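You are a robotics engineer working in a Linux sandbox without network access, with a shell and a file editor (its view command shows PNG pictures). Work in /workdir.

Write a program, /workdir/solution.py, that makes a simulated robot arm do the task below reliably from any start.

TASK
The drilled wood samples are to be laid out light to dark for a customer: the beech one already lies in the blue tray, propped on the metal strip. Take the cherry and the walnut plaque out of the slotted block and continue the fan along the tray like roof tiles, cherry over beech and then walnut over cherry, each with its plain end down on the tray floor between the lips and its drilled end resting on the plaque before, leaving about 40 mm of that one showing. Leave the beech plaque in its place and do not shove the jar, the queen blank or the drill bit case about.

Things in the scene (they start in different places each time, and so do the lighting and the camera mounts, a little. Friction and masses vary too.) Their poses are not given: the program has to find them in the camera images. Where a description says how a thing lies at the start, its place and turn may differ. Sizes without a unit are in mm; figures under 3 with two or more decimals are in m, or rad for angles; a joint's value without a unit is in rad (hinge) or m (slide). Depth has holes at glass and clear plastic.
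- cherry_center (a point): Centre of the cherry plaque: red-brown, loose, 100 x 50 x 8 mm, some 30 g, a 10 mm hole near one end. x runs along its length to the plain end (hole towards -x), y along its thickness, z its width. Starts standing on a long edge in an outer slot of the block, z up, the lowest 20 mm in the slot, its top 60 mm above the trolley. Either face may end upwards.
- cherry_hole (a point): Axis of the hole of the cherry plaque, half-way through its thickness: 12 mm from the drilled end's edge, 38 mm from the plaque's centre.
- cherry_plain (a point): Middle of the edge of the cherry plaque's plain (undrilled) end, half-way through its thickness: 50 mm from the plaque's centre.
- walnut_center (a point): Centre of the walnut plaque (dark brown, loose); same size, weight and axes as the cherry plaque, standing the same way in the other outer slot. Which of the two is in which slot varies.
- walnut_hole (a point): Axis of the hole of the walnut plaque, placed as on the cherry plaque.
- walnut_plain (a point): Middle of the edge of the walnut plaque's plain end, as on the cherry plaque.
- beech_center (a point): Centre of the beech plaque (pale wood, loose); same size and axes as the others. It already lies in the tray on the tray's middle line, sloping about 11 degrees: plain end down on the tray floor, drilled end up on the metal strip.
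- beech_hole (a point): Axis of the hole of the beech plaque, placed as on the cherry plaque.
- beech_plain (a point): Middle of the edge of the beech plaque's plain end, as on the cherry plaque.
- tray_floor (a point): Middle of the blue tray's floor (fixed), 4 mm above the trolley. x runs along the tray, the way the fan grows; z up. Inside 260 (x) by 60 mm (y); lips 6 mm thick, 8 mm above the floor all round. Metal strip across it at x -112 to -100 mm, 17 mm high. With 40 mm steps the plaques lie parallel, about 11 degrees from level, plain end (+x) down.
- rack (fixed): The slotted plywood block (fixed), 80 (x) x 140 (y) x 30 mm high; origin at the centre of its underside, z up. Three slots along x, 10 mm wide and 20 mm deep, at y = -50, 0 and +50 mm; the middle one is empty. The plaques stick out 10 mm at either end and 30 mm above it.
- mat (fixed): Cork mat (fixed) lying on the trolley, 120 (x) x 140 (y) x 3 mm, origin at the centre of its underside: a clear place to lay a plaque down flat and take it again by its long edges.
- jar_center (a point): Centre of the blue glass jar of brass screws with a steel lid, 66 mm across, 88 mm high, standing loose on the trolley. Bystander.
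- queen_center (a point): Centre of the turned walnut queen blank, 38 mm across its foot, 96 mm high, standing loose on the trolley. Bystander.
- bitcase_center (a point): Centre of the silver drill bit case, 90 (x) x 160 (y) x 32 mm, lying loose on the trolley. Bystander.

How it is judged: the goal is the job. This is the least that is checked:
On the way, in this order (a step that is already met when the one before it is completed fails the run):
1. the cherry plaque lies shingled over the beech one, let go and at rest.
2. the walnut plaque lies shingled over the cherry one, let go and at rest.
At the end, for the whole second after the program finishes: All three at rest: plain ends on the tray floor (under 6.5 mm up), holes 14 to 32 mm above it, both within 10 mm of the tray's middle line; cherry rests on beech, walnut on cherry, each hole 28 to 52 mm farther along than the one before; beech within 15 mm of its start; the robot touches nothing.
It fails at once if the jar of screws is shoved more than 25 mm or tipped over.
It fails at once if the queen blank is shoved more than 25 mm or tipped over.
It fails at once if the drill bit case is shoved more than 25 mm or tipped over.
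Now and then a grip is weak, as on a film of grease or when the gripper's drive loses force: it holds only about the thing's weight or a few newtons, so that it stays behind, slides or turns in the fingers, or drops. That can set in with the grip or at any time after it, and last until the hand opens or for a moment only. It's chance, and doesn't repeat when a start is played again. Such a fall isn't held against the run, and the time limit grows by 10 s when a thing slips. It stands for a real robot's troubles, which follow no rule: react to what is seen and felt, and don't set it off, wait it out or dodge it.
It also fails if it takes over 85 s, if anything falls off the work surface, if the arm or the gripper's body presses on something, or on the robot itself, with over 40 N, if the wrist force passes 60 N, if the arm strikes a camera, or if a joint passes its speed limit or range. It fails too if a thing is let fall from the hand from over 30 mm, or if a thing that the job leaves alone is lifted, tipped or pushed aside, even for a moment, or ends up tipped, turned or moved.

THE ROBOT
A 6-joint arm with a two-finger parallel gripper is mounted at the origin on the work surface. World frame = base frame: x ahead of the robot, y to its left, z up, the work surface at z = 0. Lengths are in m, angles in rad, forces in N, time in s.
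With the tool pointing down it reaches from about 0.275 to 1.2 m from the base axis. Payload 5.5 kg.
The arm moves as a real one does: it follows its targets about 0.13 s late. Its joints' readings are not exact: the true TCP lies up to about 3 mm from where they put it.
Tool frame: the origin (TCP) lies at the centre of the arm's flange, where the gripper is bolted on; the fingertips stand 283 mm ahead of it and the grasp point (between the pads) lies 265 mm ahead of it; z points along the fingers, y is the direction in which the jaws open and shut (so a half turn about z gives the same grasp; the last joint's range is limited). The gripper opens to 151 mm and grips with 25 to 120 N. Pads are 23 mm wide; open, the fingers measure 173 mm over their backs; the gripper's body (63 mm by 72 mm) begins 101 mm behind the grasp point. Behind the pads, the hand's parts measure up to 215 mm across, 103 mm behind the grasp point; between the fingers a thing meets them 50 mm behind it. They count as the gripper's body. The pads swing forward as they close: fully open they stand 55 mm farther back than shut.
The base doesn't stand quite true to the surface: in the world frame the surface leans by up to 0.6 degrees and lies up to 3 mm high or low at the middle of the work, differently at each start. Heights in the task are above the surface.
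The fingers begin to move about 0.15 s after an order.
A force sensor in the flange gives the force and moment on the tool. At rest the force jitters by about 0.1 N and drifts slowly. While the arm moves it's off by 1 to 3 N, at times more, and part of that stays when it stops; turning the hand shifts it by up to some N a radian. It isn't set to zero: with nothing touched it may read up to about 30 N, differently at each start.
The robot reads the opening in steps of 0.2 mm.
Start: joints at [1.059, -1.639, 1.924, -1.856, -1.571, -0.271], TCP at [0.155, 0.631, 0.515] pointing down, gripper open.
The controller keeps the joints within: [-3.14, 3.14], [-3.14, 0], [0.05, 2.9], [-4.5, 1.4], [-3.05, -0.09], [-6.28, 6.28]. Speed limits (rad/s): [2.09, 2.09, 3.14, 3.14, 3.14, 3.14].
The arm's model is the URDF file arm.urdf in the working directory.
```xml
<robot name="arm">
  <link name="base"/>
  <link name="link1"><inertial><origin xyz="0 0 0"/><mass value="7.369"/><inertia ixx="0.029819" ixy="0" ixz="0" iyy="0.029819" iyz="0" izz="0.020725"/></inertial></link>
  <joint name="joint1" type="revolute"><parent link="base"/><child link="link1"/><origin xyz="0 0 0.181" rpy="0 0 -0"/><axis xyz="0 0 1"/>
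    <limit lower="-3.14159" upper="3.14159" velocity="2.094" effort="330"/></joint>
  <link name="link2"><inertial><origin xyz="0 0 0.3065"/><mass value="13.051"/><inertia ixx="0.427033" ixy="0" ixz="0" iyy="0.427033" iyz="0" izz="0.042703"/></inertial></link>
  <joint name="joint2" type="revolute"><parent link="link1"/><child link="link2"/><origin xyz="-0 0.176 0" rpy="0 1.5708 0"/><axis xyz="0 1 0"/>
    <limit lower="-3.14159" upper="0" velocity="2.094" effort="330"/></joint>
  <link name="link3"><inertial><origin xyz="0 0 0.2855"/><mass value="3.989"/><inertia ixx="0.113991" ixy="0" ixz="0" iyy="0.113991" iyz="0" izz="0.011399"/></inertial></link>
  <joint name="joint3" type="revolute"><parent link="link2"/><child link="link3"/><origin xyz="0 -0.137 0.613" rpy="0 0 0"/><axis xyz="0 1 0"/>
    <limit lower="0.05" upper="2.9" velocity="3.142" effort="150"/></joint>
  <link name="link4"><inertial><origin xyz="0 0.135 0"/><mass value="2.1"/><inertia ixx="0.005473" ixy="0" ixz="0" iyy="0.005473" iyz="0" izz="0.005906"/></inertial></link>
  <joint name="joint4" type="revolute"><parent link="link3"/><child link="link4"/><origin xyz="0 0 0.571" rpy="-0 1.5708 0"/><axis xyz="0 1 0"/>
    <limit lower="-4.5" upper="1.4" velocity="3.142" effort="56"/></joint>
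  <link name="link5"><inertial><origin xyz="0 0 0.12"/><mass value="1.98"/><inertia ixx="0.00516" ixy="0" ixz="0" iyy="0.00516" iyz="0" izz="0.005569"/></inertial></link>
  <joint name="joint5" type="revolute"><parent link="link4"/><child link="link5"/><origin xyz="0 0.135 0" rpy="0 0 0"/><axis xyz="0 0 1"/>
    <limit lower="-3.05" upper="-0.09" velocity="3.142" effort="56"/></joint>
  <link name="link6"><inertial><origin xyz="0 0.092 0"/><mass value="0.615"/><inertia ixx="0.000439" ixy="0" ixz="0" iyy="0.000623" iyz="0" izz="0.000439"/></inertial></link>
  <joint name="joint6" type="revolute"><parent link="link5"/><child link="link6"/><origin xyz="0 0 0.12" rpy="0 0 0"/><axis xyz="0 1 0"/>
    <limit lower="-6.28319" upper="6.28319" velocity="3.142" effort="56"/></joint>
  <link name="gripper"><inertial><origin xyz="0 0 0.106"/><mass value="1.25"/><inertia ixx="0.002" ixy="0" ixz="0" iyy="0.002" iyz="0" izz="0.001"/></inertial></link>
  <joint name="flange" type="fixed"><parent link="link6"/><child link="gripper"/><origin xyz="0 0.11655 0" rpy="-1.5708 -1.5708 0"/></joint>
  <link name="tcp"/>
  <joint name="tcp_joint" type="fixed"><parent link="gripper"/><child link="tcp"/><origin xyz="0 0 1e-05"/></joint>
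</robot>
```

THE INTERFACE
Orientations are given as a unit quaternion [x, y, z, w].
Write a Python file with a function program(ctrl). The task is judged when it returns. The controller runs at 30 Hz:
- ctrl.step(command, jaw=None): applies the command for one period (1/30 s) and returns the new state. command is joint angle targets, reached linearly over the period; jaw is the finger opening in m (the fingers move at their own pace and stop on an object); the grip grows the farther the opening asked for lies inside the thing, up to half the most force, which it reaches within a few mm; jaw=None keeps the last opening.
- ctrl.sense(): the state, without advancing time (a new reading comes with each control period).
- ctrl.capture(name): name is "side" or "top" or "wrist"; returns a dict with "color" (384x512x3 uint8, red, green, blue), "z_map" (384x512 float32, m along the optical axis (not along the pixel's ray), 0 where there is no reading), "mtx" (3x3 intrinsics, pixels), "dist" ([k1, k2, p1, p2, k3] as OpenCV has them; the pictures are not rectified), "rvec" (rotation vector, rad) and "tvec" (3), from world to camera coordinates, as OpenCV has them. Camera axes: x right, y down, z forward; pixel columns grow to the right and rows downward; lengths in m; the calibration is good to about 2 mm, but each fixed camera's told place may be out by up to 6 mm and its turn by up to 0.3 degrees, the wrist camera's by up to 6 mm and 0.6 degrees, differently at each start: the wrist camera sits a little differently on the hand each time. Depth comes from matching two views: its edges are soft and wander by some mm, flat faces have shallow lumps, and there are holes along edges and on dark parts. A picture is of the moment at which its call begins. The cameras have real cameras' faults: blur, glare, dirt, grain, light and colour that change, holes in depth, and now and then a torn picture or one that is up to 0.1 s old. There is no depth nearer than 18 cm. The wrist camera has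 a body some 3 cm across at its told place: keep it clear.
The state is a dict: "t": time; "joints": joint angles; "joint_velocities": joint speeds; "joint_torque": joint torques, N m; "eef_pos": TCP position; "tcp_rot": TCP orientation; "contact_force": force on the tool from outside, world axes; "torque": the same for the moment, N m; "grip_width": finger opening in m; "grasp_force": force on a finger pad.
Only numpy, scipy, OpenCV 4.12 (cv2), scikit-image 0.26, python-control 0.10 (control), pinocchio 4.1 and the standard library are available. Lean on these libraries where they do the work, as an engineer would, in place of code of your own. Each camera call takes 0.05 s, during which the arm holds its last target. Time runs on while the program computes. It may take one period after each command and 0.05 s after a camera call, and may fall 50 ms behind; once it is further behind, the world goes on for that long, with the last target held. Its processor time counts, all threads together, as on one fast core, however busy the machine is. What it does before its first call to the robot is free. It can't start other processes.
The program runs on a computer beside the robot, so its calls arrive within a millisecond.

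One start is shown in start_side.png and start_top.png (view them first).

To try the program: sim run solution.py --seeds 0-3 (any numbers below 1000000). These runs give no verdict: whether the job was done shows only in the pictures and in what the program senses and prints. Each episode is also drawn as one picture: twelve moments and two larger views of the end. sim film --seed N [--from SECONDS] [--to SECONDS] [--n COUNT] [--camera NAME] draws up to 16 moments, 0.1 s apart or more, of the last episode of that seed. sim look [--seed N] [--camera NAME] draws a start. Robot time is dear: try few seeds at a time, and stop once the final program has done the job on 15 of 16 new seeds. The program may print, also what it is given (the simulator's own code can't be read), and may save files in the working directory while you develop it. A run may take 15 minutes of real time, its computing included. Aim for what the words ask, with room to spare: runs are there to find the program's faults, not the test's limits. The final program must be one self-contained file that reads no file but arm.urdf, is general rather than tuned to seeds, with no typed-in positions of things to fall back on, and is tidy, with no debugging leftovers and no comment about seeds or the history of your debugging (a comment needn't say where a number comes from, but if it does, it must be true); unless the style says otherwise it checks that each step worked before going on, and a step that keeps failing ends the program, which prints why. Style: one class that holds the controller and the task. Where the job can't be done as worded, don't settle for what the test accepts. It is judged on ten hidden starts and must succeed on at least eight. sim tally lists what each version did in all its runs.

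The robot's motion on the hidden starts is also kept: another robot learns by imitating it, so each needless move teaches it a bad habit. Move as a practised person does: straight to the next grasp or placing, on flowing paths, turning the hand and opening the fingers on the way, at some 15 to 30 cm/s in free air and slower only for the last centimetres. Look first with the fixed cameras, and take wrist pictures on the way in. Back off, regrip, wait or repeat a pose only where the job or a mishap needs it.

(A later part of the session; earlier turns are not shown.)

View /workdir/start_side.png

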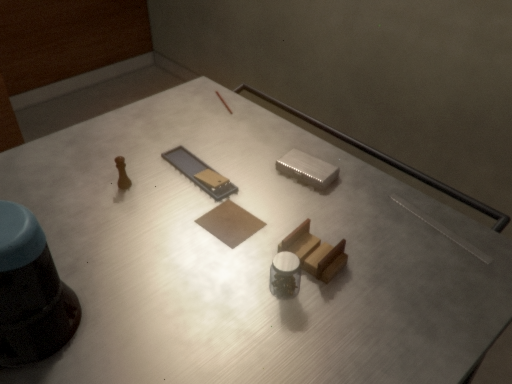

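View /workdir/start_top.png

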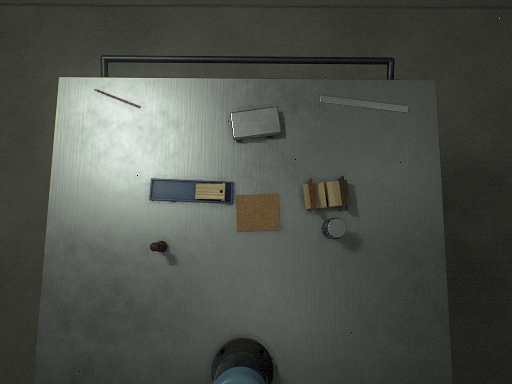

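```bash
cd /workdir; export OMP_NUM_THREADS=1 OPENBLAS_NUM_THREADS=1; PYTHONPATH=dev python - <<'E'
from ed import Ed
r=Ed()
r('''        self.jaw, self.held = self.held.width + SLACK, None
''','''        """Open the hand, slowly at first so that the pads do not flick the plaque."""
        width, self.held = self.held.width, None
        for self.jaw in width + np.r_[np.linspace(-2 * GIVE, 0.001, 6), SLACK]:
            self.command(self.joints)
''')
r('''        target = self.tile_pose(self.held.name)
        return min((self.laying_pose(target, np.linalg.inv(pose), self.held.width)
                    for pose in (self.held.pose, self.held.pose @ FACE_OVER)), key=tilt)''','''        target = self.tile_pose(self.held.name)
        released = make_pose(-UP * squeeze_swing(self.held.width)) @ self.held.pose
        return min((self.laying_pose(target, np.linalg.inv(pose), self.held.width)
                    for pose in (released, released @ FACE_OVER)), key=tilt)''')
r("        swing = tip_ahead(width - GIVE) - tip_ahead(width)\n","")
r("make_pose(-UP * swing * share)","make_pose(-UP * share * squeeze_swing(width))")
r('''def hand_outline(''','''def squeeze_swing(width):
    """How far the pads carry a thing forwards as they squeeze it, and back as they let go."""
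    return tip_ahead(width - GIVE) - tip_ahead(width)


def hand_outline(''')
r.save()
E
sed -n '250,1250p' solution.py | cut -c1-140 | sed -n '1,520p'
```

```bash
cd /workdir; sed -n '770,1300p' solution.py; awk 'length>110' solution.py | wc -l
```

```text
    of whatever the plaque is laid on.
    """
    grips = []
    for jaw_axis, across, width, leans, offsets in (
            (X, UP, 2 * PLAQUE[0], {0: 0, 45: 0, 35: 0.1, 52: 0.1, 20: 0.1}, (0, 0.012, -0.012)),
            (UP, X, 2 * PLAQUE[2], {0: 0.7, 20: 0.8, 35: 0.8}, (0, -0.015, -0.028))):
        for degrees, flip, offset, (beyond, shallow) in itertools.product(
                sorted({*leans, *np.negative(list(leans))}), (1, -1), offsets,
                ((0.0005, 0.0), (-0.0027, 0.6), (-0.004, 1.5))):
            lean = np.radians(degrees)
            ahead = -(np.cos(lean) * Y + np.sin(lean) * across)
            corner = FINGER[0] * np.sin(lean)
            tip = across * (offset - corner) + Y * (abs(corner) - PLAQUE[1] - beyond)
            rotation = np.c_[np.cross(flip * jaw_axis, ahead), flip * jaw_axis, ahead]
            grips.append(SimpleNamespace(pose=make_pose(tip - ahead * tip_ahead(width), rotation), width=width,
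                                         cost=leans[abs(degrees)] + shallow + 20 * abs(offset)))
    return grips


GRIPS = possible_grips()
FACE_OVER = make_pose(rotation=turn(X * np.pi))
END_OVER = make_pose(rotation=turn(Y * np.pi))
PLAQUE_OUTLINE = grid(np.linspace(-1, 1, 7), [-1, 1], [-1, 0, 1]) * PLAQUE


class Shingler:
    """Holds the controller, what is known of the scene, and the steps of the job."""

    def __init__(self, ctrl):
        cv2.setNumThreads(1)
        self.ctrl = ctrl
        self.model = pin.buildModelFromUrdf("arm.urdf")
        self.data = self.model.createData()
        self.tcp = self.model.getFrameId("tcp")
        self.state = ctrl.sense()
        self.joints = np.array(self.state["joints"], float)
        self.joint_step = np.zeros(6)
        self.home = self.hand_pose(self.joints)
        self.jaw = self.state["grip_width"]
        self.rays = {}
        self.camera_mount = None            # the hand's pose in the wrist camera's frame, as told
        self.camera_shift = np.zeros(3)     # error of the wrist camera's place, hand axes
        self.camera_shifts = []             # its single estimates
        self.map_shift = np.zeros(3)        # from the top camera's map to the arm's frame
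        self.fixed = {}                     # poses of rack, tray, mat and bit case, on the surface
        self.posts = []                     # foot, radius and height of the jar and the queen
        self.plaques = {}                   # last known pose of each
        self.hole_votes = {}                # evidence that the hole is at that pose's -x end
        self.untouched = set(UNDER)         # plaques that stand where the map has them
        self.lost = set()                   # plaques that are not at their last known pose
        self.held = None                    # name, grip width and pose in the hand
        self.unchecked = None               # a plaque let go and not yet looked at

    # ---------------------------------------------------------------- arm

    def hand_pose(self, joints):
        pin.framesForwardKinematics(self.model, self.data, joints)
        return self.data.oMf[self.tcp].homogeneous @ make_pose(UP * PIVOT)

    def solve_joints(self, pose, joints):
        """Inverse kinematics from nearby joints; None if the pose is out of reach."""
        flange = pose @ make_pose(-UP * PIVOT)
        for _ in range(40):
            pin.framesForwardKinematics(self.model, self.data, joints)
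            error = difference(flange, self.data.oMf[self.tcp].homogeneous)
            if np.linalg.norm(error) < 1e-5:
                inside = np.minimum(joints - self.model.lowerPositionLimit,
                                    self.model.upperPositionLimit - joints)
                return joints if inside.min() > 0.08 else None
            jacobian = pin.computeFrameJacobian(self.model, self.data, joints, self.tcp,
                                                pin.LOCAL_WORLD_ALIGNED)
            change = np.linalg.solve(jacobian.T @ jacobian + 1e-6 * np.eye(6), jacobian.T @ error)
            joints = joints + change / max(1, np.abs(change).max() / 0.4)
        return None

    def command(self, joints):
        change = joints - self.joints
        change /= max(1, np.max(np.abs(change) / (0.8 * PERIOD * self.model.velocityLimit)))
        self.joints, self.joint_step = self.joints + change, change
        self.state = self.ctrl.step(self.joints, self.jaw)

    def wait(self, seconds, until=lambda: False):
        for _ in range(round(seconds / PERIOD)):
            self.command(self.joints)
            if until():
                return True
        return False

    def brake(self):
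        while np.abs(self.joint_step).max() > 3e-4:
            self.command(self.joints + 0.65 * self.joint_step)
        self.settle()

    def settle(self):
        self.wait(0.5, lambda: np.abs(self.state["joints"] - self.joints).max() < 6e-4)

    def gripping(self):
        return -0.7 * SQUEEZE < self.state["grip_width"] - self.held.width < 0.003

    # ---------------------------------------------------------------- cameras

    def look(self, camera="wrist"):
        state = self.ctrl.sense()
        shot = self.ctrl.capture(camera)
        depth = shot["z_map"]
        if camera not in self.rays:
            pixels = grid(np.arange(depth.shape[0]), np.arange(depth.shape[1]))[:, ::-1]
            flat = cv2.undistortPoints(pixels.astype(np.float32)[:, None], shot["mtx"], shot["dist"])
            self.rays[camera] = np.dstack([flat.reshape(*depth.shape, 2), np.ones_like(depth)])
        pose = np.linalg.inv(make_pose(np.ravel(shot["tvec"]), turn(np.ravel(shot["rvec"]))))
        hand = self.hand_pose(np.array(state["joints"], float))
        if camera == "wrist":
            # A picture may be older than the joint readings, so the hand's pose is taken from it.
            if self.camera_mount is None:
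                self.camera_mount = np.linalg.inv(pose) @ hand
            hand = pose @ self.camera_mount
            pose[:3, 3] += hand[:3, :3] @ self.camera_shift
        return SimpleNamespace(color=shot["color"], depth=depth, rays=self.rays[camera], pose=pose,
                               matrix=np.asarray(shot["mtx"]), lens=np.ravel(shot["dist"]),
                               hand=hand, opening=state["grip_width"])

    @staticmethod
    def project(view, points):
        """Pixels and depths of points; unlike cv2.projectPoints it spends no time on Jacobians."""
        x, y, z = np.moveaxis(to_local(view.pose, points), -1, 0)
        x, y = np.clip(x / z, -1.2, 1.2), np.clip(y / z, -1.2, 1.2)
        k1, k2, p1, p2, k3 = view.lens
        r2 = x * x + y * y
        gain = 1 + r2 * (k1 + r2 * (k2 + r2 * k3)) + 2 * (p1 * y + p2 * x)
        bent = np.stack([x * gain + p2 * r2, y * gain + p1 * r2], -1)
        return bent * view.matrix.diagonal()[:2] + view.matrix[:2, 2], z

    @staticmethod
    def sample(image, pixels, method=cv2.INTER_NEAREST):
        """Values of an image at an array of pixels, 0 outside it."""
        table = pixels.astype(np.float32).reshape(-1, pixels.shape[-2], 2)
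        values = cv2.remap(image, table, None, method)
        return values.reshape(pixels.shape[:-1] + image.shape[2:]).astype(np.float32)

    def cloud(self, view, pose=None, half=None, stride=1):
        """Measured points: all of them, or those inside a box."""
        window = np.s_[::stride, ::stride]
        if pose is not None:
            corners, _ = self.project(view, to_world(pose, grid(*[[-1, 1]] * 3) * half))
            (left, top), (right, bottom) = np.maximum([corners.min(0), corners.max(0)], 0).astype(int)
            window = np.s_[top:bottom:stride, left:right:stride]
        depth = view.depth[window]
        points = to_world(view.pose, view.rays[window][depth > 0] * depth[depth > 0, None])
        if pose is not None:
            points = points[np.all(np.abs(to_local(pose, points)) < half, 1)]
        return points

    # ---------------------------------------------------------------- the map

    def survey(self):
        """Find everything with the fixed cameras."""
        tops = [self.look("top"), self.look("top")]
        side = self.look("side")
        top = tops[0]
        readings = np.sum([view.depth > 0 for view in tops], 0)
        top.depth = ((top.depth + tops[1].depth) / np.maximum(readings, 1)).astype(np.float32)
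        self.top_pose = top.pose = self.levelled(top)
        points = self.cloud(top)
        reach = np.hypot(points[:, 0], points[:, 1])
        points = points[(np.abs(points[:, 2] - 0.05) < 0.065) & (reach > 0.25) & (reach < 1.2)]

        cell, corner = 0.005, points[:, :2].min(0)
        index = np.round((points[:, :2] - corner) / cell).astype(int)
        shape = index.max(0) + 1
        flat = np.ravel_multi_index(index.T, shape)
        counts = np.maximum(np.bincount(flat, minlength=shape.prod()), 1)

        def raster(values):
            return (np.bincount(flat, values, shape.prod()) / counts).reshape(shape).astype(np.float32)

        heights = raster(points[:, 2])
        for name, relief, half in (("rack", rack_relief, RACK), ("case", case_relief, CASE),
                                   ("tray", tray_relief, TRAY)):
            guess = self.match(heights, corner, cell, relief, half, 2 if name == "tray" else 1)
            if guess is None:
                raise RuntimeError(f"the top camera does not show the {name}")
            pose = self.fit_relief(points, guess, relief, half, 0.003)
            self.fixed[name] = make_pose(pose[:3, 3] * [1, 1, 0], turn(UP * np.arctan2(pose[1, 0], pose[0, 0])))
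            points_on_it = np.all(np.abs(to_local(guess, points)[:, :2]) < half[:2] + 0.012, 1)
            heights[tuple(index[points_on_it & (points[:, 2] < 0.07)].T)] = 0

        blobs, count = ndimage.label(ndimage.binary_dilation(heights > 0.055))
        for blob in range(1, count + 1):
            crown = points[(blobs[tuple(index.T)] == blob) & (points[:, 2] > 0.065)]
            if len(crown) > 3:
                foot, radius = cv2.minEnclosingCircle(crown[:, :2].astype(np.float32))
                self.posts.append((np.r_[foot, 0], *(JAR if radius > 0.024 else QUEEN)))

        red, _, blue = self.tint(top, points)
        cork = raster((red - blue > 0.12) & (points[:, 2] < 0.009))
        mat = self.match(cork, corner, cell, mat_outline, MAT, 1)
        if mat is not None:
            self.fixed["mat"] = mat
        self.place_plaques(top, side)

    def levelled(self, view):
        """The camera's pose, corrected so that the work surface comes out at z = 0."""
        points = self.cloud(view, stride=4)
        for band in (0.03, 0.008, 0.004):
            points = points[np.abs(points[:, 2]) < band]
            a, b, c = np.linalg.lstsq(np.c_[points[:, :2], np.ones(len(points))], points[:, 2])[0]
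            level = make_pose(-UP * c, turn([-b, a, 0]))
            points, view.pose = to_world(level, points), level @ view.pose
        return view.pose

    def tint(self, view, points):
        """Shares of red, green and blue at points, with the picture's cast taken out."""
        pixels, _ = self.project(view, points)
        colors = np.vstack([self.sample(view.color, part)
                            for part in np.array_split(pixels, len(pixels) // 30000 + 1)])
        colors = colors / np.median(view.color[::8, ::8], (0, 1)) + 0.05
        return (colors / colors.sum(1, keepdims=True)).T

    @staticmethod
    def match(image, corner, cell, relief, half, half_turns):
        """Pose at which a relief fits a raster best; None if it fits nowhere."""
        size = int((np.hypot(*half[:2]) + 0.015) / cell)
        cells = grid(*[np.arange(-size, size + 1) * cell] * 2, [0])
        padded = np.pad(image, size)
        best, found = 0.35, None
        for yaw in np.arange(0, half_turns * np.pi, np.radians(10)):
            local = cells @ turn(UP * yaw)
            template = relief(local[:, 0], local[:, 1]).reshape(2 * size + 1, -1).astype(np.float32)
            template = cv2.GaussianBlur(template, (0, 0), 0.8)
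            under = (template > 0).astype(np.float32)
            misfit = (cv2.matchTemplate(padded ** 2, under, cv2.TM_CCORR)
                      - 2 * cv2.matchTemplate(padded, template, cv2.TM_CCORR))
            lowest, _, (column, row), _ = cv2.minMaxLoc(misfit)
            explained = -lowest / np.sum(template ** 2)
            if explained > best:
                position = np.r_[corner + cell * np.array([row, column]), 0]
                best, found = explained, make_pose(position, turn(UP * yaw))
        return found

    @staticmethod
    def fit_relief(points, pose, relief, half, blur):
        """Refine the pose of a thing on the surface from the heights of points."""
        cell, reach = 0.001, half[:2] + 0.025
        x, y = np.meshgrid(*[np.arange(-r, r, cell) + cell / 2 for r in reach], indexing="ij")
        heights = cv2.GaussianBlur(relief(x, y), (0, 0), blur / cell)
        local = to_local(pose, points)
        local = local[np.all(np.abs(local[:, :2]) < half[:2] + 0.015, 1)]
        local = local[::len(local) // 2500 + 1]

        def motion(change):
            return make_pose(change[:3], turn(change[3:] / half.max()))

        def misfit(change):
            moved = to_local(motion(change), local)
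            where = (moved[:, :2] + reach).T / cell - 0.5
            return np.r_[moved[:, 2] - ndimage.map_coordinates(heights, where, order=1), 0.3 * change]

        fit = optimize.least_squares(misfit, np.zeros(6), loss="soft_l1", f_scale=0.002,
                                     x_scale=0.005, max_nfev=12, ftol=1e-4, gtol=None)
        return pose @ motion(fit.x)

    def place_plaques(self, top, side):
        """Tell cherry from walnut by redness, and note where the three plaques are."""
        rack = self.fixed["rack"]
        if rack[:3, 0] @ rack[:3, 3] < 0:
            rack = rack @ make_pose(rotation=turn(UP * np.pi))
        slots = [rack @ make_pose([0, y, SLOT_FLOOR + PLAQUE[2]]) for y in (-SLOT_Y, SLOT_Y)]

        def redness(pose):
            total = 0
            for view, doubt in ((top, 0.004), (side, 0.012)):
                ridge = grid(np.linspace(-0.035, 0.035, 15), np.linspace(-doubt, doubt, 7), [0.022])
                red, green, blue = self.tint(view, to_world(pose, ridge))
                total += np.median((red - green - np.abs(green - blue) / 2).reshape(15, 7), 0).max()
            return total

        walnut, cherry = sorted(slots, key=redness)
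        plain_x = STRIP_X[1] + STRIP_HEIGHT / np.tan(BEECH_SLOPE)
        beech = raised(self.fixed["tray"], TRAY_FLOOR) @ lying_plaque(plain_x, BEECH_SLOPE)
        along = self.fixed["tray"][:3, 0]
        beech[:3, 3] += along * (along @ (self.fit_plaque(top, beech) - beech)[:3, 3])
        self.plaques = {"beech": beech, "cherry": cherry, "walnut": walnut}
        # The holes are too small for the fixed cameras. Until the wrist camera has looked, they are
        # taken to be at the ends nearer the robot.
        self.hole_votes = {"cherry": 0.1, "walnut": 0.1}

    def shift_map(self, shift):
        """Move the whole map onto what the wrist camera has just measured."""
        self.map_shift += shift
        for pose in [*self.fixed.values(), *self.plaques.values()]:
            pose[:3, 3] += shift
        for foot, _, _ in self.posts:
            foot += shift

    # ---------------------------------------------------------------- wrist measurements

    def outline_gaps(self, view, pose, half, reach):
        """Points on a box's outline, directions across it, and how far off the picture has it."""
        eye = to_local(pose, view.pose[:3, 3])
        pieces = []
        for along in range(3):
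            i, j = (along + 1) % 3, (along + 2) % 3
            for side_i, side_j in itertools.product((-1, 1), repeat=2):
                if (side_i * eye[i] > half[i]) != (side_j * eye[j] > half[j]):
                    count = max(2, round(half[along] / 0.005))
                    edge = np.zeros((4 * count, 3))
                    edge[:, along] = np.linspace(-1, 1, 4 * count) * (half[along] - 0.002)
                    edge[:, i], edge[:, j] = side_i * half[i], side_j * half[j]
                    pieces.append(edge.reshape(count, 4, 3))
        points = to_world(pose, np.vstack(pieces))
        middles = points.mean(1)
        across = unit(np.cross(points[:, -1] - points[:, 0], middles - view.pose[:3, 3]))
        across *= np.sign(np.sum(across * (middles - pose[:3, 3]), 1))[:, None]
        offsets = np.arange(-reach - 0.002, reach + 0.0021, 0.0005)
        pixels, depths = self.project(view, points[:, :, None] + across[:, None, None] * offsets[:, None])
        colors = np.sqrt(self.sample(view.color, pixels, cv2.INTER_LINEAR).mean(1) + 4)
        measured = self.sample(view.depth, pixels)
        hidden = np.mean((measured > 0) & (measured < depths - 0.012), (1, 2)) > 0.3
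        hidden |= np.mean(measured[:, :, :4] > 0, (1, 2)) < 0.3
        if hidden.all():
            return middles[:0], across[:0], offsets[:0], offsets[:0]

        own = np.median(colors[~hidden, :3], (0, 1))
        shade = (colors - own) @ unit(own)
        hue = np.linalg.norm(colors - own - shade[..., None] * unit(own), axis=-1)
        rise = ndimage.gaussian_filter1d(np.hypot(hue, 0.35 * shade), 1.2, order=1)[:, 3:-3]
        # Where the depth falls away behind the edge, it tells the outline from a lit crease near it.
        beyond = np.mean((measured == 0) | (measured > depths + 0.012), 1)
        falls = (beyond[:, :3].mean(1) < 0.4) & (beyond[:, -3:].mean(1) > 0.6)
        brink = offsets[-1] - 0.0005 * beyond.sum(1, keepdims=True)
        rise[falls] *= np.exp(-((offsets[3:-3] - brink[falls]) / 0.002) ** 2)
        rows, peak = np.arange(len(rise)), rise[:, 1:-1].argmax(1) + 1
        before, top, after = (rise[rows, peak + k] for k in (-1, 0, 1))
        good = ~hidden & (top > 0.04) & (top > before) & (top > after)
        fraction = 0.5 * (after - before) / np.maximum(2 * top - before - after, 1e-6)
        gaps = offsets[peak + 3] + 0.0005 * fraction
        return middles[good], across[good], gaps[good], np.minimum(top[good] / 0.15, 1)

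    def face_gaps(self, view, pose, half, reach):
        """Points on a box's visible faces, their normals, and how far off the depth has them."""
        eye = to_local(pose, view.pose[:3, 3])
        local = to_local(pose, self.cloud(view, pose, half + reach, 1 if half.max() < 0.03 else 2))
        gaps = np.where(np.abs(eye) > half, local * np.sign(eye) - half, -1)
        face = gaps.argmax(1)
        gaps = gaps.max(1)
        inside = np.abs(local) < half - 0.002
        inside[np.arange(len(face)), face] = True
        keep = np.flatnonzero(inside.all(1) & (np.abs(gaps) < reach))
        keep = keep[::len(keep) // 400 + 1]
        normals = (pose[:3, :3] * np.sign(eye)).T[face[keep]]
        weights = np.full(len(keep), np.sqrt(min(1, 60 / max(len(keep), 1))))
        return to_world(pose, local[keep]), normals, gaps[keep], weights

    def fit_plaque(self, view, pose):
        """Refine a pose so that the outline fits the colours and the faces fit the depth."""
        for reach in (0.006, 0.003, 0.002):
            points, normals, gaps, weights = map(np.concatenate, zip(
                self.outline_gaps(view, pose, PLAQUE, reach), self.face_gaps(view, pose, PLAQUE, reach)))
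            effect = np.c_[normals, np.cross(points - pose[:3, 3], normals) / PLAQUE[0]]
            change = robust_solution(effect, gaps, weights, reach / 4)
            pose = nudged(pose, np.r_[change[:3], change[3:] / PLAQUE[0]])
        return pose

    def calibrate_wrist_camera(self, view):
        """Improve the wrist camera's place from where it sees the two empty fingers."""
        trial = SimpleNamespace(**{**vars(view), "pose": view.pose.copy()})
        for reach in (0.008, 0.005, 0.003, 0.002):
            tips, faces = [], []
            for side in (-1, 1):
                finger = view.hand @ make_pose([0, side * (view.opening / 2 + FINGER[1]),
                                                tip_ahead(view.opening) - FINGER[2]])
                outline = self.outline_gaps(trial, finger, FINGER, reach)
                # Of the outline only the tip's near edge counts: the others are rounded or hidden.
                on_tip = np.all(to_local(finger, outline[0])[:, ::2] > FINGER[::2] - 0.0005, 1)
                tips.append([part[on_tip] for part in outline])
                faces.append(self.face_gaps(trial, finger, FINGER, reach))
            _, normals, gaps, weights = map(np.concatenate, zip(*tips, *faces))
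            trial.pose[:3, 3] -= robust_solution(normals, gaps, weights, reach / 4)
        if self.camera_shifts and sum(len(tip[0]) for tip in tips) < 2:
            return
        self.camera_shifts.append(self.camera_shift + (trial.pose - view.pose)[:3, 3] @ view.hand[:3, :3])
        shift = np.median(self.camera_shifts, 0)
        view.pose[:3, 3] += view.hand[:3, :3] @ (shift - self.camera_shift)
        self.camera_shift = shift

    def plaque_scores(self, view, poses, tolerance=0.003):
        """How well the depth shows a plaque's face at each of the poses, from -1 to 1."""
        face = grid(np.linspace(-0.048, 0.048, 9), [0], np.linspace(-0.024, 0.024, 6))
        around = np.vstack([grid(np.linspace(-0.04, 0.04, 6), [0], [-0.030, 0.030]),
                            grid([-0.055, 0.055], [0], np.linspace(-0.02, 0.02, 4))])
        sight = view.pose[:3, 3] - poses[:, :3, 3]
        facing = np.sum(poses[:, :3, 1] * unit(sight), 1)
        centres = poses[:, :3, 3] + poses[:, :3, 1] * np.sign(facing)[:, None] * PLAQUE[1]
        points = np.vstack([face, around]) @ poses[:, :3, :3].transpose(0, 2, 1) + centres[:, None]
        pixels, depths = self.project(view, points)
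        measured = self.sample(view.depth, pixels)
        behind = (measured - depths) * np.maximum(np.abs(facing), 0.3)[:, None] / tolerance
        on_plane = np.maximum(1 - behind ** 2 / 2, 0)
        count = len(face)
        return ((on_plane - (behind > 2))[:, :count].sum(1) - on_plane[:, count:].sum(1)) / count

    def measure_plaque(self, view, guesses):
        """The refined best of the guessed poses; None if the picture shows no plaque there."""
        best = guesses[self.plaque_scores(view, guesses).argmax()]
        pose = self.fit_plaque(view, best)
        return pose if self.plaque_scores(view, pose[None])[0] > 0.3 else None

    @staticmethod
    def poses_around(pose, reach):
        steps = np.arange(-reach, reach + 1e-6, 0.003)
        shifts = grid(steps, steps, steps[np.abs(steps) < 0.0125]) @ pose[:3, :3].T
        poses = np.tile(pose, (len(shifts), 1, 1))
        poses[:, :3, 3] += shifts
        return poses

    def hole_evidence(self, view, pose):
        """From -1 to 1: positive if the hole shows at the pose's -x end, negative at its +x end."""
        face = np.sign(to_local(pose, view.pose[:3, 3])[1]) * PLAQUE[1]
        patch = grid(np.arange(-0.009, 0.0091, 0.001), [0], np.arange(-0.004, 0.0091, 0.001))
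        patch[:, 2] *= np.sign(pose[2, 2])
        radius = np.linalg.norm(patch, axis=1)
        marks = []
        for x in (HOLE_X, -HOLE_X):
            pixels, depths = self.project(view, to_world(pose, patch + [x, face, 0]))
            colors = np.sqrt(self.sample(view.color, pixels, cv2.INTER_LINEAR))
            wood = np.median(colors[radius > 0.0065], 0)
            deeper = np.abs(self.sample(view.depth, pixels) - depths) > 0.003
            odd = np.linalg.norm(colors - wood, axis=1) + deeper
            marks.append(max(odd[radius < 0.0045].mean() - np.median(odd[radius > 0.0065]), 0))
        return (marks[0] - marks[1]) / (marks[0] + marks[1] + 0.3)

    def hole_first(self, name, view, pose):
        """The pose, turned end for end if the pictures so far put the hole at its +x end."""
        votes = self.hole_votes[name] + self.hole_evidence(view, pose)
        self.hole_votes[name] = abs(votes)
        return pose if votes >= 0 else pose @ END_OVER

    def measure_held(self, view):
        """Update the pose of the plaque in the hand, even if it has slid or turned there."""
        expected = view.hand @ self.held.pose
        seen = self.measure_plaque(view, expected[None])
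        if seen is None or not within(seen, expected, 0.003, 3):
            shifts = grid(np.arange(-0.028, 0.029, 0.004), [0], np.arange(-0.012, 0.029, 0.004))
            poses = []
            for angle in np.radians(np.arange(-90, 90, 9)):
                turned = np.tile(nudged(self.held.pose, np.r_[0, 0, 0, Y * angle]), (len(shifts), 1, 1))
                turned[:, :3, 3] += shifts
                poses.append(view.hand @ turned)
            seen = self.measure_plaque(view, np.vstack(poses))
        if seen is not None:
            self.held.pose = np.linalg.inv(view.hand) @ self.hole_first(self.held.name, view, seen)
            self.held.pose[1, 3] = 0        # the pads centre it
        return seen is not None

    def measure_tray(self, view):
        """Correct the map from what the hand and the plaques leave in sight of the tray."""
        tray = fitted = self.fixed["tray"]
        points = self.cloud(view, tray, TRAY + [0.03, 0.03, 0.024], 2)
        for name in self.plaques.keys() - self.lost:
            points = points[box_distance(points, self.plaques[name], PLAQUE) > 0.006]
        if len(points) < 400:
            return False
        for blur in (0.004, 0.0015):
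            fitted = self.fit_relief(points, fitted, bare_tray_relief, TRAY, blur)
        local = to_local(fitted, points)
        on_lips = np.abs(np.abs(local[:, 1]) - TRAY[1] + LIP / 2) < LIP / 3
        on_lips &= np.abs(local[:, 0]) < TRAY[0]
        if on_lips.sum() < 30 or abs(np.median(local[on_lips, 2]) - 2 * TRAY[2]) > 0.003:
            return False
        self.shift_map(fitted[:3, 3] - tray[:3, 3])
        for name, pose in self.plaques.items():
            if box_distance(pose[:3, 3], tray, TRAY) < 0.025:
                self.plaques[name] = fitted @ np.linalg.inv(tray) @ pose
        self.fixed["tray"] = fitted
        return True

    def in_tray(self, name, x):
        """A point on a plaque's long axis, measured from the middle of the tray's floor."""
        return to_local(self.fixed["tray"], to_world(self.plaques[name], X * x)) - UP * TRAY_FLOOR

    def shingled(self, name):
        if name in self.lost:
            return False
        plain, hole = self.in_tray(name, PLAQUE[0]), self.in_tray(name, HOLE_X)
        step = hole[0] - self.in_tray(UNDER[name], HOLE_X)[0]
        return (plain[2] < 0.007 and 0.015 < hole[2] < 0.030 and abs(step - STEP) < 0.010
                and max(abs(plain[1]), abs(hole[1])) < 0.009 and abs(self.plaques[name][2, 1]) > 0.9)

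    # ---------------------------------------------------------------- planning

    def distances(self, points, skip=None):
        """Distances of points from the surface and the job's things, and from the bystanders."""
        def standing(name, half):
            return box_distance(points, raised(self.fixed[name], half[2]), half)

        tray = self.fixed["tray"]
        hollow = box_distance(points, raised(tray, TRAY_FLOOR + 1), np.r_[TRAY[:2] - LIP, 1])
        strip = tray @ make_pose([np.mean(STRIP_X), 0, TRAY_FLOOR])
        things = [points[:, 2] - self.map_shift[2], standing("rack", RACK),
                  np.maximum(standing("tray", TRAY), -hollow),
                  box_distance(points, strip, np.array([np.ptp(STRIP_X) / 2, TRAY[1] - LIP, STRIP_HEIGHT]))]
        things += [standing("mat", MAT + [0.008, 0.008, 0])] if "mat" in self.fixed else []
        things += [box_distance(points, pose, PLAQUE) for name, pose in self.plaques.items()
                   if name not in self.lost and name != skip]
        bystanders = [standing("case", CASE)]
        for foot, radius, height in self.posts:
            aside = np.linalg.norm(points[:, :2] - foot[:2], axis=1) - radius
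            above = points[:, 2] - foot[2] - height
            bystanders.append(np.hypot(np.maximum(aside, 0), np.maximum(above, 0)))
        return np.min(things, 0), np.min(bystanders, 0)

    def room(self, poses, outline, skip=None):
        """Least distance of an outline at several poses from the things, and from the bystanders."""
        points = np.vstack([to_world(pose, outline) for pose in poses])
        points = points[points[:, 2] < max(0.135, points[:, 2].min() + 0.001)]
        things, bystanders = self.distances(points, skip)
        return things.min(), bystanders.min()

    def wrist_height(self, pose):
        """Height of the lowest wrist joint with the hand at a pose; 0 if that is out of reach."""
```

```text
        joints = self.joints
        for between in self.turning_path(pose, np.linspace(0, 1, 6)[1:]):
            joints = self.solve_joints(between, joints)
            if joints is None:
                return 0
        return min(self.data.oMi[k].translation[2] for k in (4, 5, 6))

    def turning_path(self, goal, progress):
        """Poses on the line from the hand to goal; heading and lean change separately."""
        start = self.hand_pose(self.joints)
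        change = hand_angles(goal) - hand_angles(start)
        change[0], _ = heading_change(start, goal, self.joints[5])
        poses = np.tile(np.eye(4), (len(progress), 1, 1))
        poses[:, :3, :3] = hand_rotation(hand_angles(start) + np.outer(progress, change))
        poses[:, :3, 3] = start[:3, 3] + np.outer(progress, goal[:3, 3] - start[:3, 3])
        return poses

    def margin_at(self, pose, width, skip=None, spare=1):
        """Distance from the bystanders of a hand working at a pose; None if it does not fit.

        A plan asks for spare room, so that it still fits (spare=0) once things are measured better.
        """
        if tilt(pose) > MAX_TILT + 0.06 * (1 - spare):
            return None
        finger_margin = FINGER_MARGIN * (1 + spare) / 2
        shut = self.room([pose], hand_outline(width), skip)
        if shut[0] < finger_margin:
            return None
        passed = [make_pose(way * d) @ pose for way in (way_out(pose), UP) for d in (0.012, 0.03, 0.055)]
        opened = self.room([pose, *passed], hand_outline(width + SLACK), skip)
        things, bystanders = np.minimum(shut, opened)
        fits = (things >= finger_margin and bystanders > BYSTANDER_MARGIN + 0.004 * spare
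                and self.wrist_height(pose) > WRIST_HEIGHT + 0.015 * spare)
        return bystanders if fits else None

    def tile_pose(self, name):
        """Where a plaque is to lie in the tray."""
        plain_x = self.in_tray(UNDER[name], PLAQUE[0])[0] - PLAQUE[1] * np.sin(LAYING_SLOPE)
        return raised(self.fixed["tray"], TRAY_FLOOR) @ lying_plaque(plain_x + STEP, LAYING_SLOPE)

    @staticmethod
    def laying_pose(target, grip, width):
        """The hand pose that holds a plaque, and the fingertips too, just above a target."""
        pose = target @ grip
        back = width / 2 + 2 * FINGER[1]
        tips = grid([-FINGER[0], FINGER[0]], [-back, back], [tip_ahead(width - GIVE)])
        beyond = to_world(target, PLAQUE_OUTLINE)[:, 2].min() - to_world(pose, tips)[:, 2].min()
        return raised(pose, RELEASE_GAP + max(beyond, 0))

    def choose_grip(self, name, target):
        """The best grip that also fits at the target, if one is given; None if there is none."""
        hand = self.hand_pose(self.joints)
        options = []
        for plaque in (self.plaques[name], self.plaques[name] @ FACE_OVER):
            for grip in GRIPS:
                pick, place = plaque @ grip.pose, None
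                if tilt(pick) > MAX_TILT:
                    continue
                cost, stations = grip.cost + tilt(pick) ** 2, [hand, pick]
                if target is not None:
                    place = self.laying_pose(target, grip.pose, grip.width)
                    camera_low = place[2, 0] < -0.2
                    cost += tilt(place) ** 2 + 2.5 * camera_low
                    stations.append(place)
                options.append((cost + effort(stations, self.joints[5]), plaque, grip, pick, place))
        best, lowest = None, np.inf
        for cost, plaque, grip, pick, place in sorted(options, key=lambda option: option[0]):
            if cost >= lowest:
                break
            margin = self.margin_at(pick, grip.width, name)
            if margin is not None and place is not None:
                at_place = self.margin_at(raised(place, 0.003), grip.width, name)
                margin = None if at_place is None else min(margin, at_place)
            if margin is not None:
                cost += 100 * max(0, 0.016 - margin)
                if cost < lowest:
                    best, lowest = (plaque, grip), cost
        return best

    def tray_goal(self):
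        """The hand pose that lays the held plaque in the tray, with the likelier face up."""
        target = self.tile_pose(self.held.name)
        released = make_pose(-UP * squeeze_swing(self.held.width)) @ self.held.pose
        return min((self.laying_pose(target, np.linalg.inv(pose), self.held.width)
                    for pose in (released, released @ FACE_OVER)), key=tilt)

    def parking_goal(self):
        """A hand pose that sets the held plaque down on or near the mat, as flat as it can."""
        between = (self.fixed["rack"] + self.fixed["tray"]) / 2
        middle = self.fixed.get("mat", between)[:3, 3] + UP * (2 * MAT[2] + RELEASE_GAP)
        plaque = to_world(self.held.pose, PLAQUE_OUTLINE)
        outline = np.vstack([plaque, hand_outline(self.held.width)])
        lean = max(np.radians(np.arange(-54, 55)),
                   key=lambda a: abs(hand_rotation([0, 0, a])[2] @ self.held.pose[:3, 1]))
        heading = hand_angles(self.hand_pose(self.joints))[0]
        options = grid(*[[0, -0.03, 0.03, -0.09, 0.09]] * 2, np.radians(np.arange(-135, 136, 45)))
        for x, y, swing in sorted(options, key=lambda o: np.hypot(*o[:2]) + 0.015 * abs(o[2])):
            rotation = hand_rotation([heading + swing, 0, lean])
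            offset = np.r_[(rotation @ self.held.pose[:3, 3])[:2], (outline @ rotation[2]).min()]
            goal = make_pose(middle + [x, y, 0] - offset, rotation)
            if (min(self.room([raised(goal, 0.02)], plaque * 1.3)) > 0.012
                    and self.margin_at(raised(goal, 0.003), self.held.width) is not None):
                return goal
        raise RuntimeError("there is no clear place to set the plaque down")

    def plan_route(self, goal, leave, arrive, gently=True):
        """A rounded, timed path to goal that clears everything.

        leave and arrive each hold two offsets, a near and a far one, from the start and the goal;
        they shape the two ends, and the hand turns between them.
        """
        start = self.hand_pose(self.joints)
        outline = hand_outline(max(self.jaw, self.state["grip_width"]))
        if self.held:
            outline = np.vstack([outline, to_world(self.held.pose, PLAQUE_OUTLINE)])

        def poses_at(distances):
            progress = np.clip((distances - done[40]) / (done[180] - done[40]), 0, 1)
            poses = self.turning_path(goal, (1 - np.cos(np.pi * progress)) / 2)
            poses[:, :3, 3] = interpolate.make_interp_spline(done, path, 1)(distances)
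            return poses

        for extra in (0, 0.015, 0.03, 0.05, 0.08, 0.12):
            out, back = start[:3, 3] + leave[1] + UP * extra, goal[:3, 3] + arrive[1] + UP * extra
            along = (back - out) * min(0.4, 0.16 / (np.linalg.norm(back - out) + 1e-6))
            corners = np.array([start[:3, 3], start[:3, 3] + leave[0], out, out + along,
                                back - along, back, goal[:3, 3] + arrive[0], goal[:3, 3]])
            spline = interpolate.BSpline(np.r_[0, 0, np.linspace(0, 1, 7), 1, 1], corners, 2)
            path = spline(np.linspace(0, 1, 241))
            steps = np.linalg.norm(np.diff(path, axis=0), axis=1) + 1e-6
            done = np.r_[0, np.cumsum(steps)]
            if done[-1] < 2 * END_ZONE:
                break
            things, bystanders = self.room(poses_at(np.linspace(END_ZONE, done[-1] - END_ZONE, 24)), outline)
            if things > 0.012 and bystanders > 0.016:
                break

        poses, left = poses_at(done), done[-1] - done[1:]
        bend = np.linalg.norm(np.gradient(np.diff(path, axis=0) / steps[:, None], axis=0), axis=1) / steps
        landing = np.minimum(0.015 + 2.3 * left, 0.04 + 1.3 * left) if gently else 0.06 + 3.5 * left
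        speed = np.minimum(SPEED, np.min([0.05 + 3.5 * done[1:], np.sqrt(1.2 / (bend + 1e-6)), landing], 0))
        flange = np.linalg.norm(np.diff(path - PIVOT * poses[:, :3, 2], axis=0), axis=1)
        turned = np.linalg.norm(np.diff(poses[:, :3, :3], axis=0), axis=(1, 2)) / np.sqrt(2)
        times = np.r_[0, np.cumsum(np.max([steps / speed, flange / SPEED, turned / TURN_RATE], 0))]
        window = np.hanning(13)
        ticks = np.interp(np.arange(-0.13, times[-1] + 0.2, PERIOD), times, done)
        ticks = np.clip(ndimage.convolve1d(ticks, window / window.sum(), mode="nearest"), 0, done[-1])
        return SimpleNamespace(poses=poses_at(ticks), done=ticks, left=done[-1] - ticks, goal=goal)

    # ---------------------------------------------------------------- moving

    def follow(self, route, on_leaving=None, aim=None):
        """Move along a route. Returns at its end, or on a touch within its last millimetres.

        on_leaving() is called once the hand is clear of its start. aim(view) gives the goal as a
        wrist picture shows it, or None; it is asked on the way in until two answers agree.
        """
        correction, wanted = np.zeros(6), np.zeros(6)
        answers, next_look = [], FIRST_LOOK
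        forces = collections.deque(maxlen=12)
        for pose, done, left in zip(route.poses, route.done, route.left):
            if on_leaving and done > 0.04:
                on_leaving()
                on_leaving = None
            elif aim and not on_leaving and left < next_look:
                next_look = left - LOOK_SPACING
                goal, confirmed = self.take_aim(aim, answers, must_succeed=left < LAST_LOOK)
                if goal is not None:
                    if not within(goal, route.goal, 0.028, 12):
                        raise RuntimeError("the goal is not where it was expected")
                    wanted = difference(goal, route.goal)
                if confirmed:
                    aim = None
            correction += 0.22 * (wanted - correction)
            joints = self.solve_joints(nudged(pose, correction), self.joints)
            if joints is None:
                raise RuntimeError("the way leads out of the arm's reach")
            self.command(joints)
            if self.held and not self.gripping():
                raise RuntimeError(f"the {self.held.name} plaque has slipped out of the hand")
            if done < 0.008:        # still coming off whatever it touched
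                forces.clear()
            forces.append(np.array(self.state["contact_force"]))
            push = forces[-1] - np.median(forces, 0)
            if np.linalg.norm(push) > BUMP_FORCE or (left < 0.012 and push[2] > TOUCH_FORCE):
                self.joints = np.array(self.state["joints"], float)
                self.command(self.joints)
                if within(self.hand_pose(self.joints), nudged(route.goal, wanted), 0.004, 3):
                    return
                raise RuntimeError("the hand has met something on its way")
        self.settle()

    def take_aim(self, aim, answers, must_succeed):
        """One more answer from aim, and whether it agrees with an earlier one.

        A torn or misread picture gives an answer that agrees with no other.
        """
        for _ in range(5):
            goal = aim(self.look())
            confirmed = goal is not None and any(within(goal, old, 0.002, 2.5) for old in answers)
            if goal is not None:
                answers.append(goal)
            if confirmed or not must_succeed:
                return goal, confirmed
            self.brake()
        raise RuntimeError("the wrist camera does not show the goal clearly")

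    def departure(self):
        """Offsets that take the empty hand up and out from where it is."""
        hand = self.hand_pose(self.joints)
        distance = np.clip(0.125 - hand[2, 3], 0, 0.085)
        return way_out(hand) * distance * 0.3, way_out(hand) * distance

    def move_to(self, goal):
        route = self.plan_route(goal, self.departure(), np.zeros((2, 3)), gently=False)
        self.follow(route, self.check_laid)

    def close_on(self, width):
        """Grip, drawing back by as much as the pads swing forward while they squeeze."""
        hand = self.hand_pose(self.joints)
        for opening in width + np.r_[0.005, 0.002, np.linspace(0, -2 * GIVE, 8)]:
            self.jaw = opening
            share = np.clip((width - opening) / (2 * GIVE) + 0.15, 0, 1)
            self.command(self.solve_joints(hand @ make_pose(-UP * share * squeeze_swing(width)), self.joints))
        self.jaw = width - SQUEEZE

    # ---------------------------------------------------------------- the job

    def pick(self, name):
        choice = self.choose_grip(name, self.tile_pose(name)) or self.choose_grip(name, None)
        if choice is None:
            self.lost.add(name)
            raise RuntimeError(f"the hand has no room to grip the {name} plaque")
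        self.plaques[name], grip = choice

        def on_leaving():
            self.check_laid()
            self.jaw = grip.width + SLACK

        def aim(view):
            if abs(view.opening - self.jaw) < 0.001:
                self.calibrate_wrist_camera(view)
            seen = self.measure_plaque(view, self.poses_around(self.plaques[name], 0.015))
            if seen is None:
                self.lost.add(name)
                return None
            if name in self.untouched:
                self.shift_map(seen[:3, 3] - self.plaques[name][:3, 3])
            self.lost.discard(name)
            self.plaques[name] = self.hole_first(name, view, seen)
            if self.plaques[name] is not seen:
                raise RuntimeError(f"the hole of the {name} plaque is at its other end")
            if self.room([seen @ grip.pose], hand_outline(self.jaw), name)[1] < BYSTANDER_MARGIN:
                raise RuntimeError(f"a bystander is too near the {name} plaque for this grip")
            return seen @ grip.pose

        hand, goal = self.hand_pose(self.joints), self.plaques[name] @ grip.pose
        way_in = np.outer([0.27, 1], way_out(goal))
        above = (hand - goal)[:3, 3] @ way_in[1]
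        if within(hand, make_pose(way_in[1] * above) @ goal, 0.03, 12) and self.jaw > grip.width:
            self.jaw = grip.width + SLACK
            self.follow(self.plan_route(goal, np.zeros((2, 3)), 0.8 * above * way_in), None, aim)
        else:
            self.follow(self.plan_route(goal, self.departure(), 0.11 * way_in), on_leaving, aim)

        self.close_on(grip.width)
        self.untouched.discard(name)
        self.lost.add(name)
        in_hand = np.linalg.inv(self.hand_pose(self.joints)) @ self.plaques[name]
        self.held = SimpleNamespace(name=name, width=grip.width, pose=in_hand)
        if not self.wait(0.5, lambda: self.gripping() and self.state["grasp_force"] > FIRM_GRIP):
            self.let_go()
            raise RuntimeError(f"the grip on the {name} plaque is not firm")

    def place(self, due):
        """Carry the held plaque to the tray or, if it cannot be laid there as it is, to the mat."""
        name, planned = self.held.name, self.held.pose
        goal = self.tray_goal()
        to_tray = name == due and self.margin_at(raised(goal, 0.003), self.held.width, spare=0) is not None
        if not to_tray:
            goal = self.parking_goal()

        def check_hold(view):
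            seen = self.measure_held(view)
            if not within(self.held.pose, planned, 0.006, 6):
                raise RuntimeError(f"the {name} plaque has moved in the fingers")
            return seen

        def aim(view):
            return self.tray_goal() if check_hold(view) and self.measure_tray(view) else None

        lowest = to_world(self.hand_pose(self.joints) @ planned, PLAQUE_OUTLINE)[:, 2].min()
        way_up = np.outer([0.3, 1], UP)
        route = self.plan_route(goal, np.clip(0.085 - lowest, 0, 0.075) * way_up, 0.09 * way_up)
        self.follow(route, lambda: check_hold(self.look()), aim if to_tray else None)

        self.plaques[name] = raised(self.hand_pose(self.joints) @ self.held.pose, -0.003)
        self.let_go()
        if not to_tray:
            self.withdraw()
            raise RuntimeError(f"the {name} plaque had to be set down, to be taken again")
        self.plaques[name] = self.tile_pose(name)
        self.lost.discard(name)
        self.unchecked = name

    def let_go(self):
        """Open the hand, slowly at first so that the pads do not flick the plaque."""
        width, self.held = self.held.width, None
        for self.jaw in width + np.r_[np.linspace(-2 * GIVE, 0.001, 6), SLACK]:
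            self.command(self.joints)
        if not self.wait(1.0, lambda: self.state["grip_width"] > self.jaw - SLACK / 2):
            raise RuntimeError("the fingers do not open")

    def check_laid(self):
        """Look at the plaque that was last let go; stop and look again if it seems amiss."""
        name, self.unchecked = self.unchecked, None
        if name is None:
            return
        for attempt in range(3):
            if attempt == 2:
                self.brake()
            view = self.look()
            self.measure_tray(view)
            seen = self.measure_plaque(view, self.poses_around(self.plaques[name], 0.009))
            if seen is not None:
                self.plaques[name] = seen
                if self.shingled(name):
                    print(f"the {name} plaque lies on the {UNDER[name]} one")
                    return
        self.lost.add(name)
        raise RuntimeError(f"the {name} plaque does not lie as it should")

    def withdraw(self):
        hand = self.hand_pose(self.joints)
        self.move_to(make_pose(way_out(hand) * 0.09) @ hand)

    # ---------------------------------------------------------------- mishaps

    def loose_points(self, view):
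        """The largest heap of brown points that the map does not explain."""
        level = SimpleNamespace(**vars(view))
        nearest = cv2.erode(np.where(view.depth > 0, view.depth, np.float32(9)), np.ones((11, 11)))
        level.depth = view.depth * (view.depth - nearest < 0.15 * view.depth)    # soft edges go
        level.pose = raised(self.levelled(level), self.map_shift[2])
        points = self.cloud(level, stride=1 if np.median(view.depth) > 0.8 else 2)
        height, reach = points[:, 2] - self.map_shift[2], np.hypot(points[:, 0], points[:, 1])
        points = points[(height > 0.004) & (height < 0.11) & (reach > 0.25) & (reach < 1.2)]
        if len(points) == 0:
            return points
        red, _, blue = self.tint(level, points)
        things, bystanders = self.distances(points)
        x, y, z = np.abs(to_local(view.hand, points) - UP * (tip_ahead(view.opening) - 0.1)).T
        on_hand = (x < 0.03) & (y < 0.11) & (z < 0.106) & ((y > view.opening / 2 - 0.002) | (z < 0.05))
        points = points[(red - blue > 0.04) & (things > 0.0045) & (bystanders > 0.005) & ~on_hand]
        if len(points) == 0:
            return points
        cells = np.floor((points[:, :2] - points[:, :2].min(0)) / 0.006).astype(int)
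        taken = np.zeros(cells.max(0) + 1, bool)
        taken[tuple(cells.T)] = True
        heaps = ndimage.label(taken)[0][tuple(cells.T)]
        points = points[heaps == np.bincount(heaps).argmax()]
        return to_world(view.pose, to_local(level.pose, points))

    def rough_pose(self, view, points):
        """Pose of a plaque from the flat patch, a face or a long edge, that most points lie on."""
        triples = points[np.random.default_rng(0).integers(len(points), size=(120, 3))]
        normals = unit(np.cross(triples[:, 1] - triples[:, 0], triples[:, 2] - triples[:, 0]) + 1e-12)
        on_plane = np.abs(points @ normals.T - np.sum(normals * triples[:, 0], 1)) < 0.0015
        patch = points[on_plane[:, on_plane.sum(0).argmax()]]
        middle = patch.mean(0)
        axes = np.linalg.svd(patch - middle, full_matrices=False)[2]
        box = cv2.boxPoints(cv2.minAreaRect(((patch - middle) @ axes[:2].T).astype(np.float32))) @ axes[:2]
        short, long = sorted((box[1] - box[0], box[2] - box[1]), key=np.linalg.norm)
        normal, along = axes[2] * np.sign(axes[2] @ (view.pose[:3, 3] - middle)), unit(long)
        middle = middle + box.mean(0)
        if np.linalg.norm(short) < 0.016:
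            return make_pose(middle - normal * PLAQUE[2], np.c_[along, np.cross(normal, along), normal])
        return make_pose(middle - normal * PLAQUE[1], np.c_[along, normal, np.cross(along, normal)])

    def sight(self, name, trust_rough=False):
        """Look for a lost plaque with the wrist camera. Returns where it may be, if not found."""
        view = self.look()
        if np.linalg.norm((view.hand - self.fixed["tray"])[:2, 3]) < 0.22 and self.measure_tray(view):
            for other in self.plaques.keys() - self.lost - self.untouched:
                seen = self.measure_plaque(view, self.poses_around(self.plaques[other], 0.009))
                if seen is not None and self.plaque_scores(view, seen[None])[0] > 0.45:
                    self.plaques[other] = seen
        points = self.loose_points(view)
        if len(points) < 60:
            return None
        rough = self.rough_pose(view, points)
        seen = self.measure_plaque(view, np.vstack([self.plaques[name][None], self.poses_around(rough, 0.018)]))
        if seen is None and not trust_rough:
            return rough[:3, 3]
        pose = rough if seen is None else seen
        if not within(pose, self.plaques[name], 0.02, 20):
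            self.hole_votes[name] = 0.0
        self.untouched.discard(name)
        level = self.levelled(SimpleNamespace(**vars(view))) @ np.linalg.inv(view.pose)
        self.shift_map(UP * (pose[2, 3] - to_world(level, pose[:3, 3])[2] - self.map_shift[2]))
        self.plaques[name] = pose if seen is None else self.hole_first(name, view, pose)
        self.lost.discard(name)
        return None

    def spot_from_above(self):
        view = self.look("top")
        view.pose = make_pose(self.map_shift) @ self.top_pose
        points = self.loose_points(view)
        return points.mean(0) if len(points) > 70 else None

    def search(self, name):
        """Find a lost plaque: from where the hand is if it can, else from right above it."""
        place = self.sight(name)
        if name not in self.lost:
            return
        above = self.spot_from_above()
        place = place if above is None else above
        for share in (0.45, 1.0):
            if place is None:
                self.move_to(self.turning_path(self.home, [share])[0])
                place = self.spot_from_above()
        if place is None:
            raise RuntimeError(f"no camera shows the {name} plaque")
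        rotation = hand_rotation([hand_angles(self.hand_pose(self.joints))[0], 0, 0])
        self.move_to(make_pose(place + 0.12 * UP - 0.03 * rotation[:, 0], rotation))
        for trust_rough in (False, True):
            self.sight(name, trust_rough)
            if name not in self.lost:
                return
        raise RuntimeError(f"the wrist camera does not show the {name} plaque")

    def recover(self):
        """Stop, and open the hand if it has lost its plaque."""
        self.brake()
        if self.held and not self.gripping():
            self.let_go()
            self.wait(0.3)

    def run(self):
        self.jaw = 2 * PLAQUE[0] + SLACK
        self.command(self.joints)
        self.survey()
        self.wait(1.0, lambda: abs(self.state["grip_width"] - self.jaw) < 0.0005)
        for _ in range(3):
            self.calibrate_wrist_camera(self.look())
        troubles = 0
        while True:
            due = next((name for name in UNDER if not self.shingled(name)), None)
            try:
                if self.held:
                    self.place(due)
                elif due is None:
                    return self.withdraw()
                elif due in self.lost:
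                    self.search(due)
                else:
                    self.pick(due)
            except RuntimeError as trouble:
                self.recover()
                troubles += 1
                if troubles > MOST_TROUBLES:
                    raise
                print(f"{self.state['t']:.1f} s: {trouble}")


def program(ctrl):
    try:
        Shingler(ctrl).run()
    except RuntimeError as trouble:
        print(f"giving up: {trouble}")
3
```

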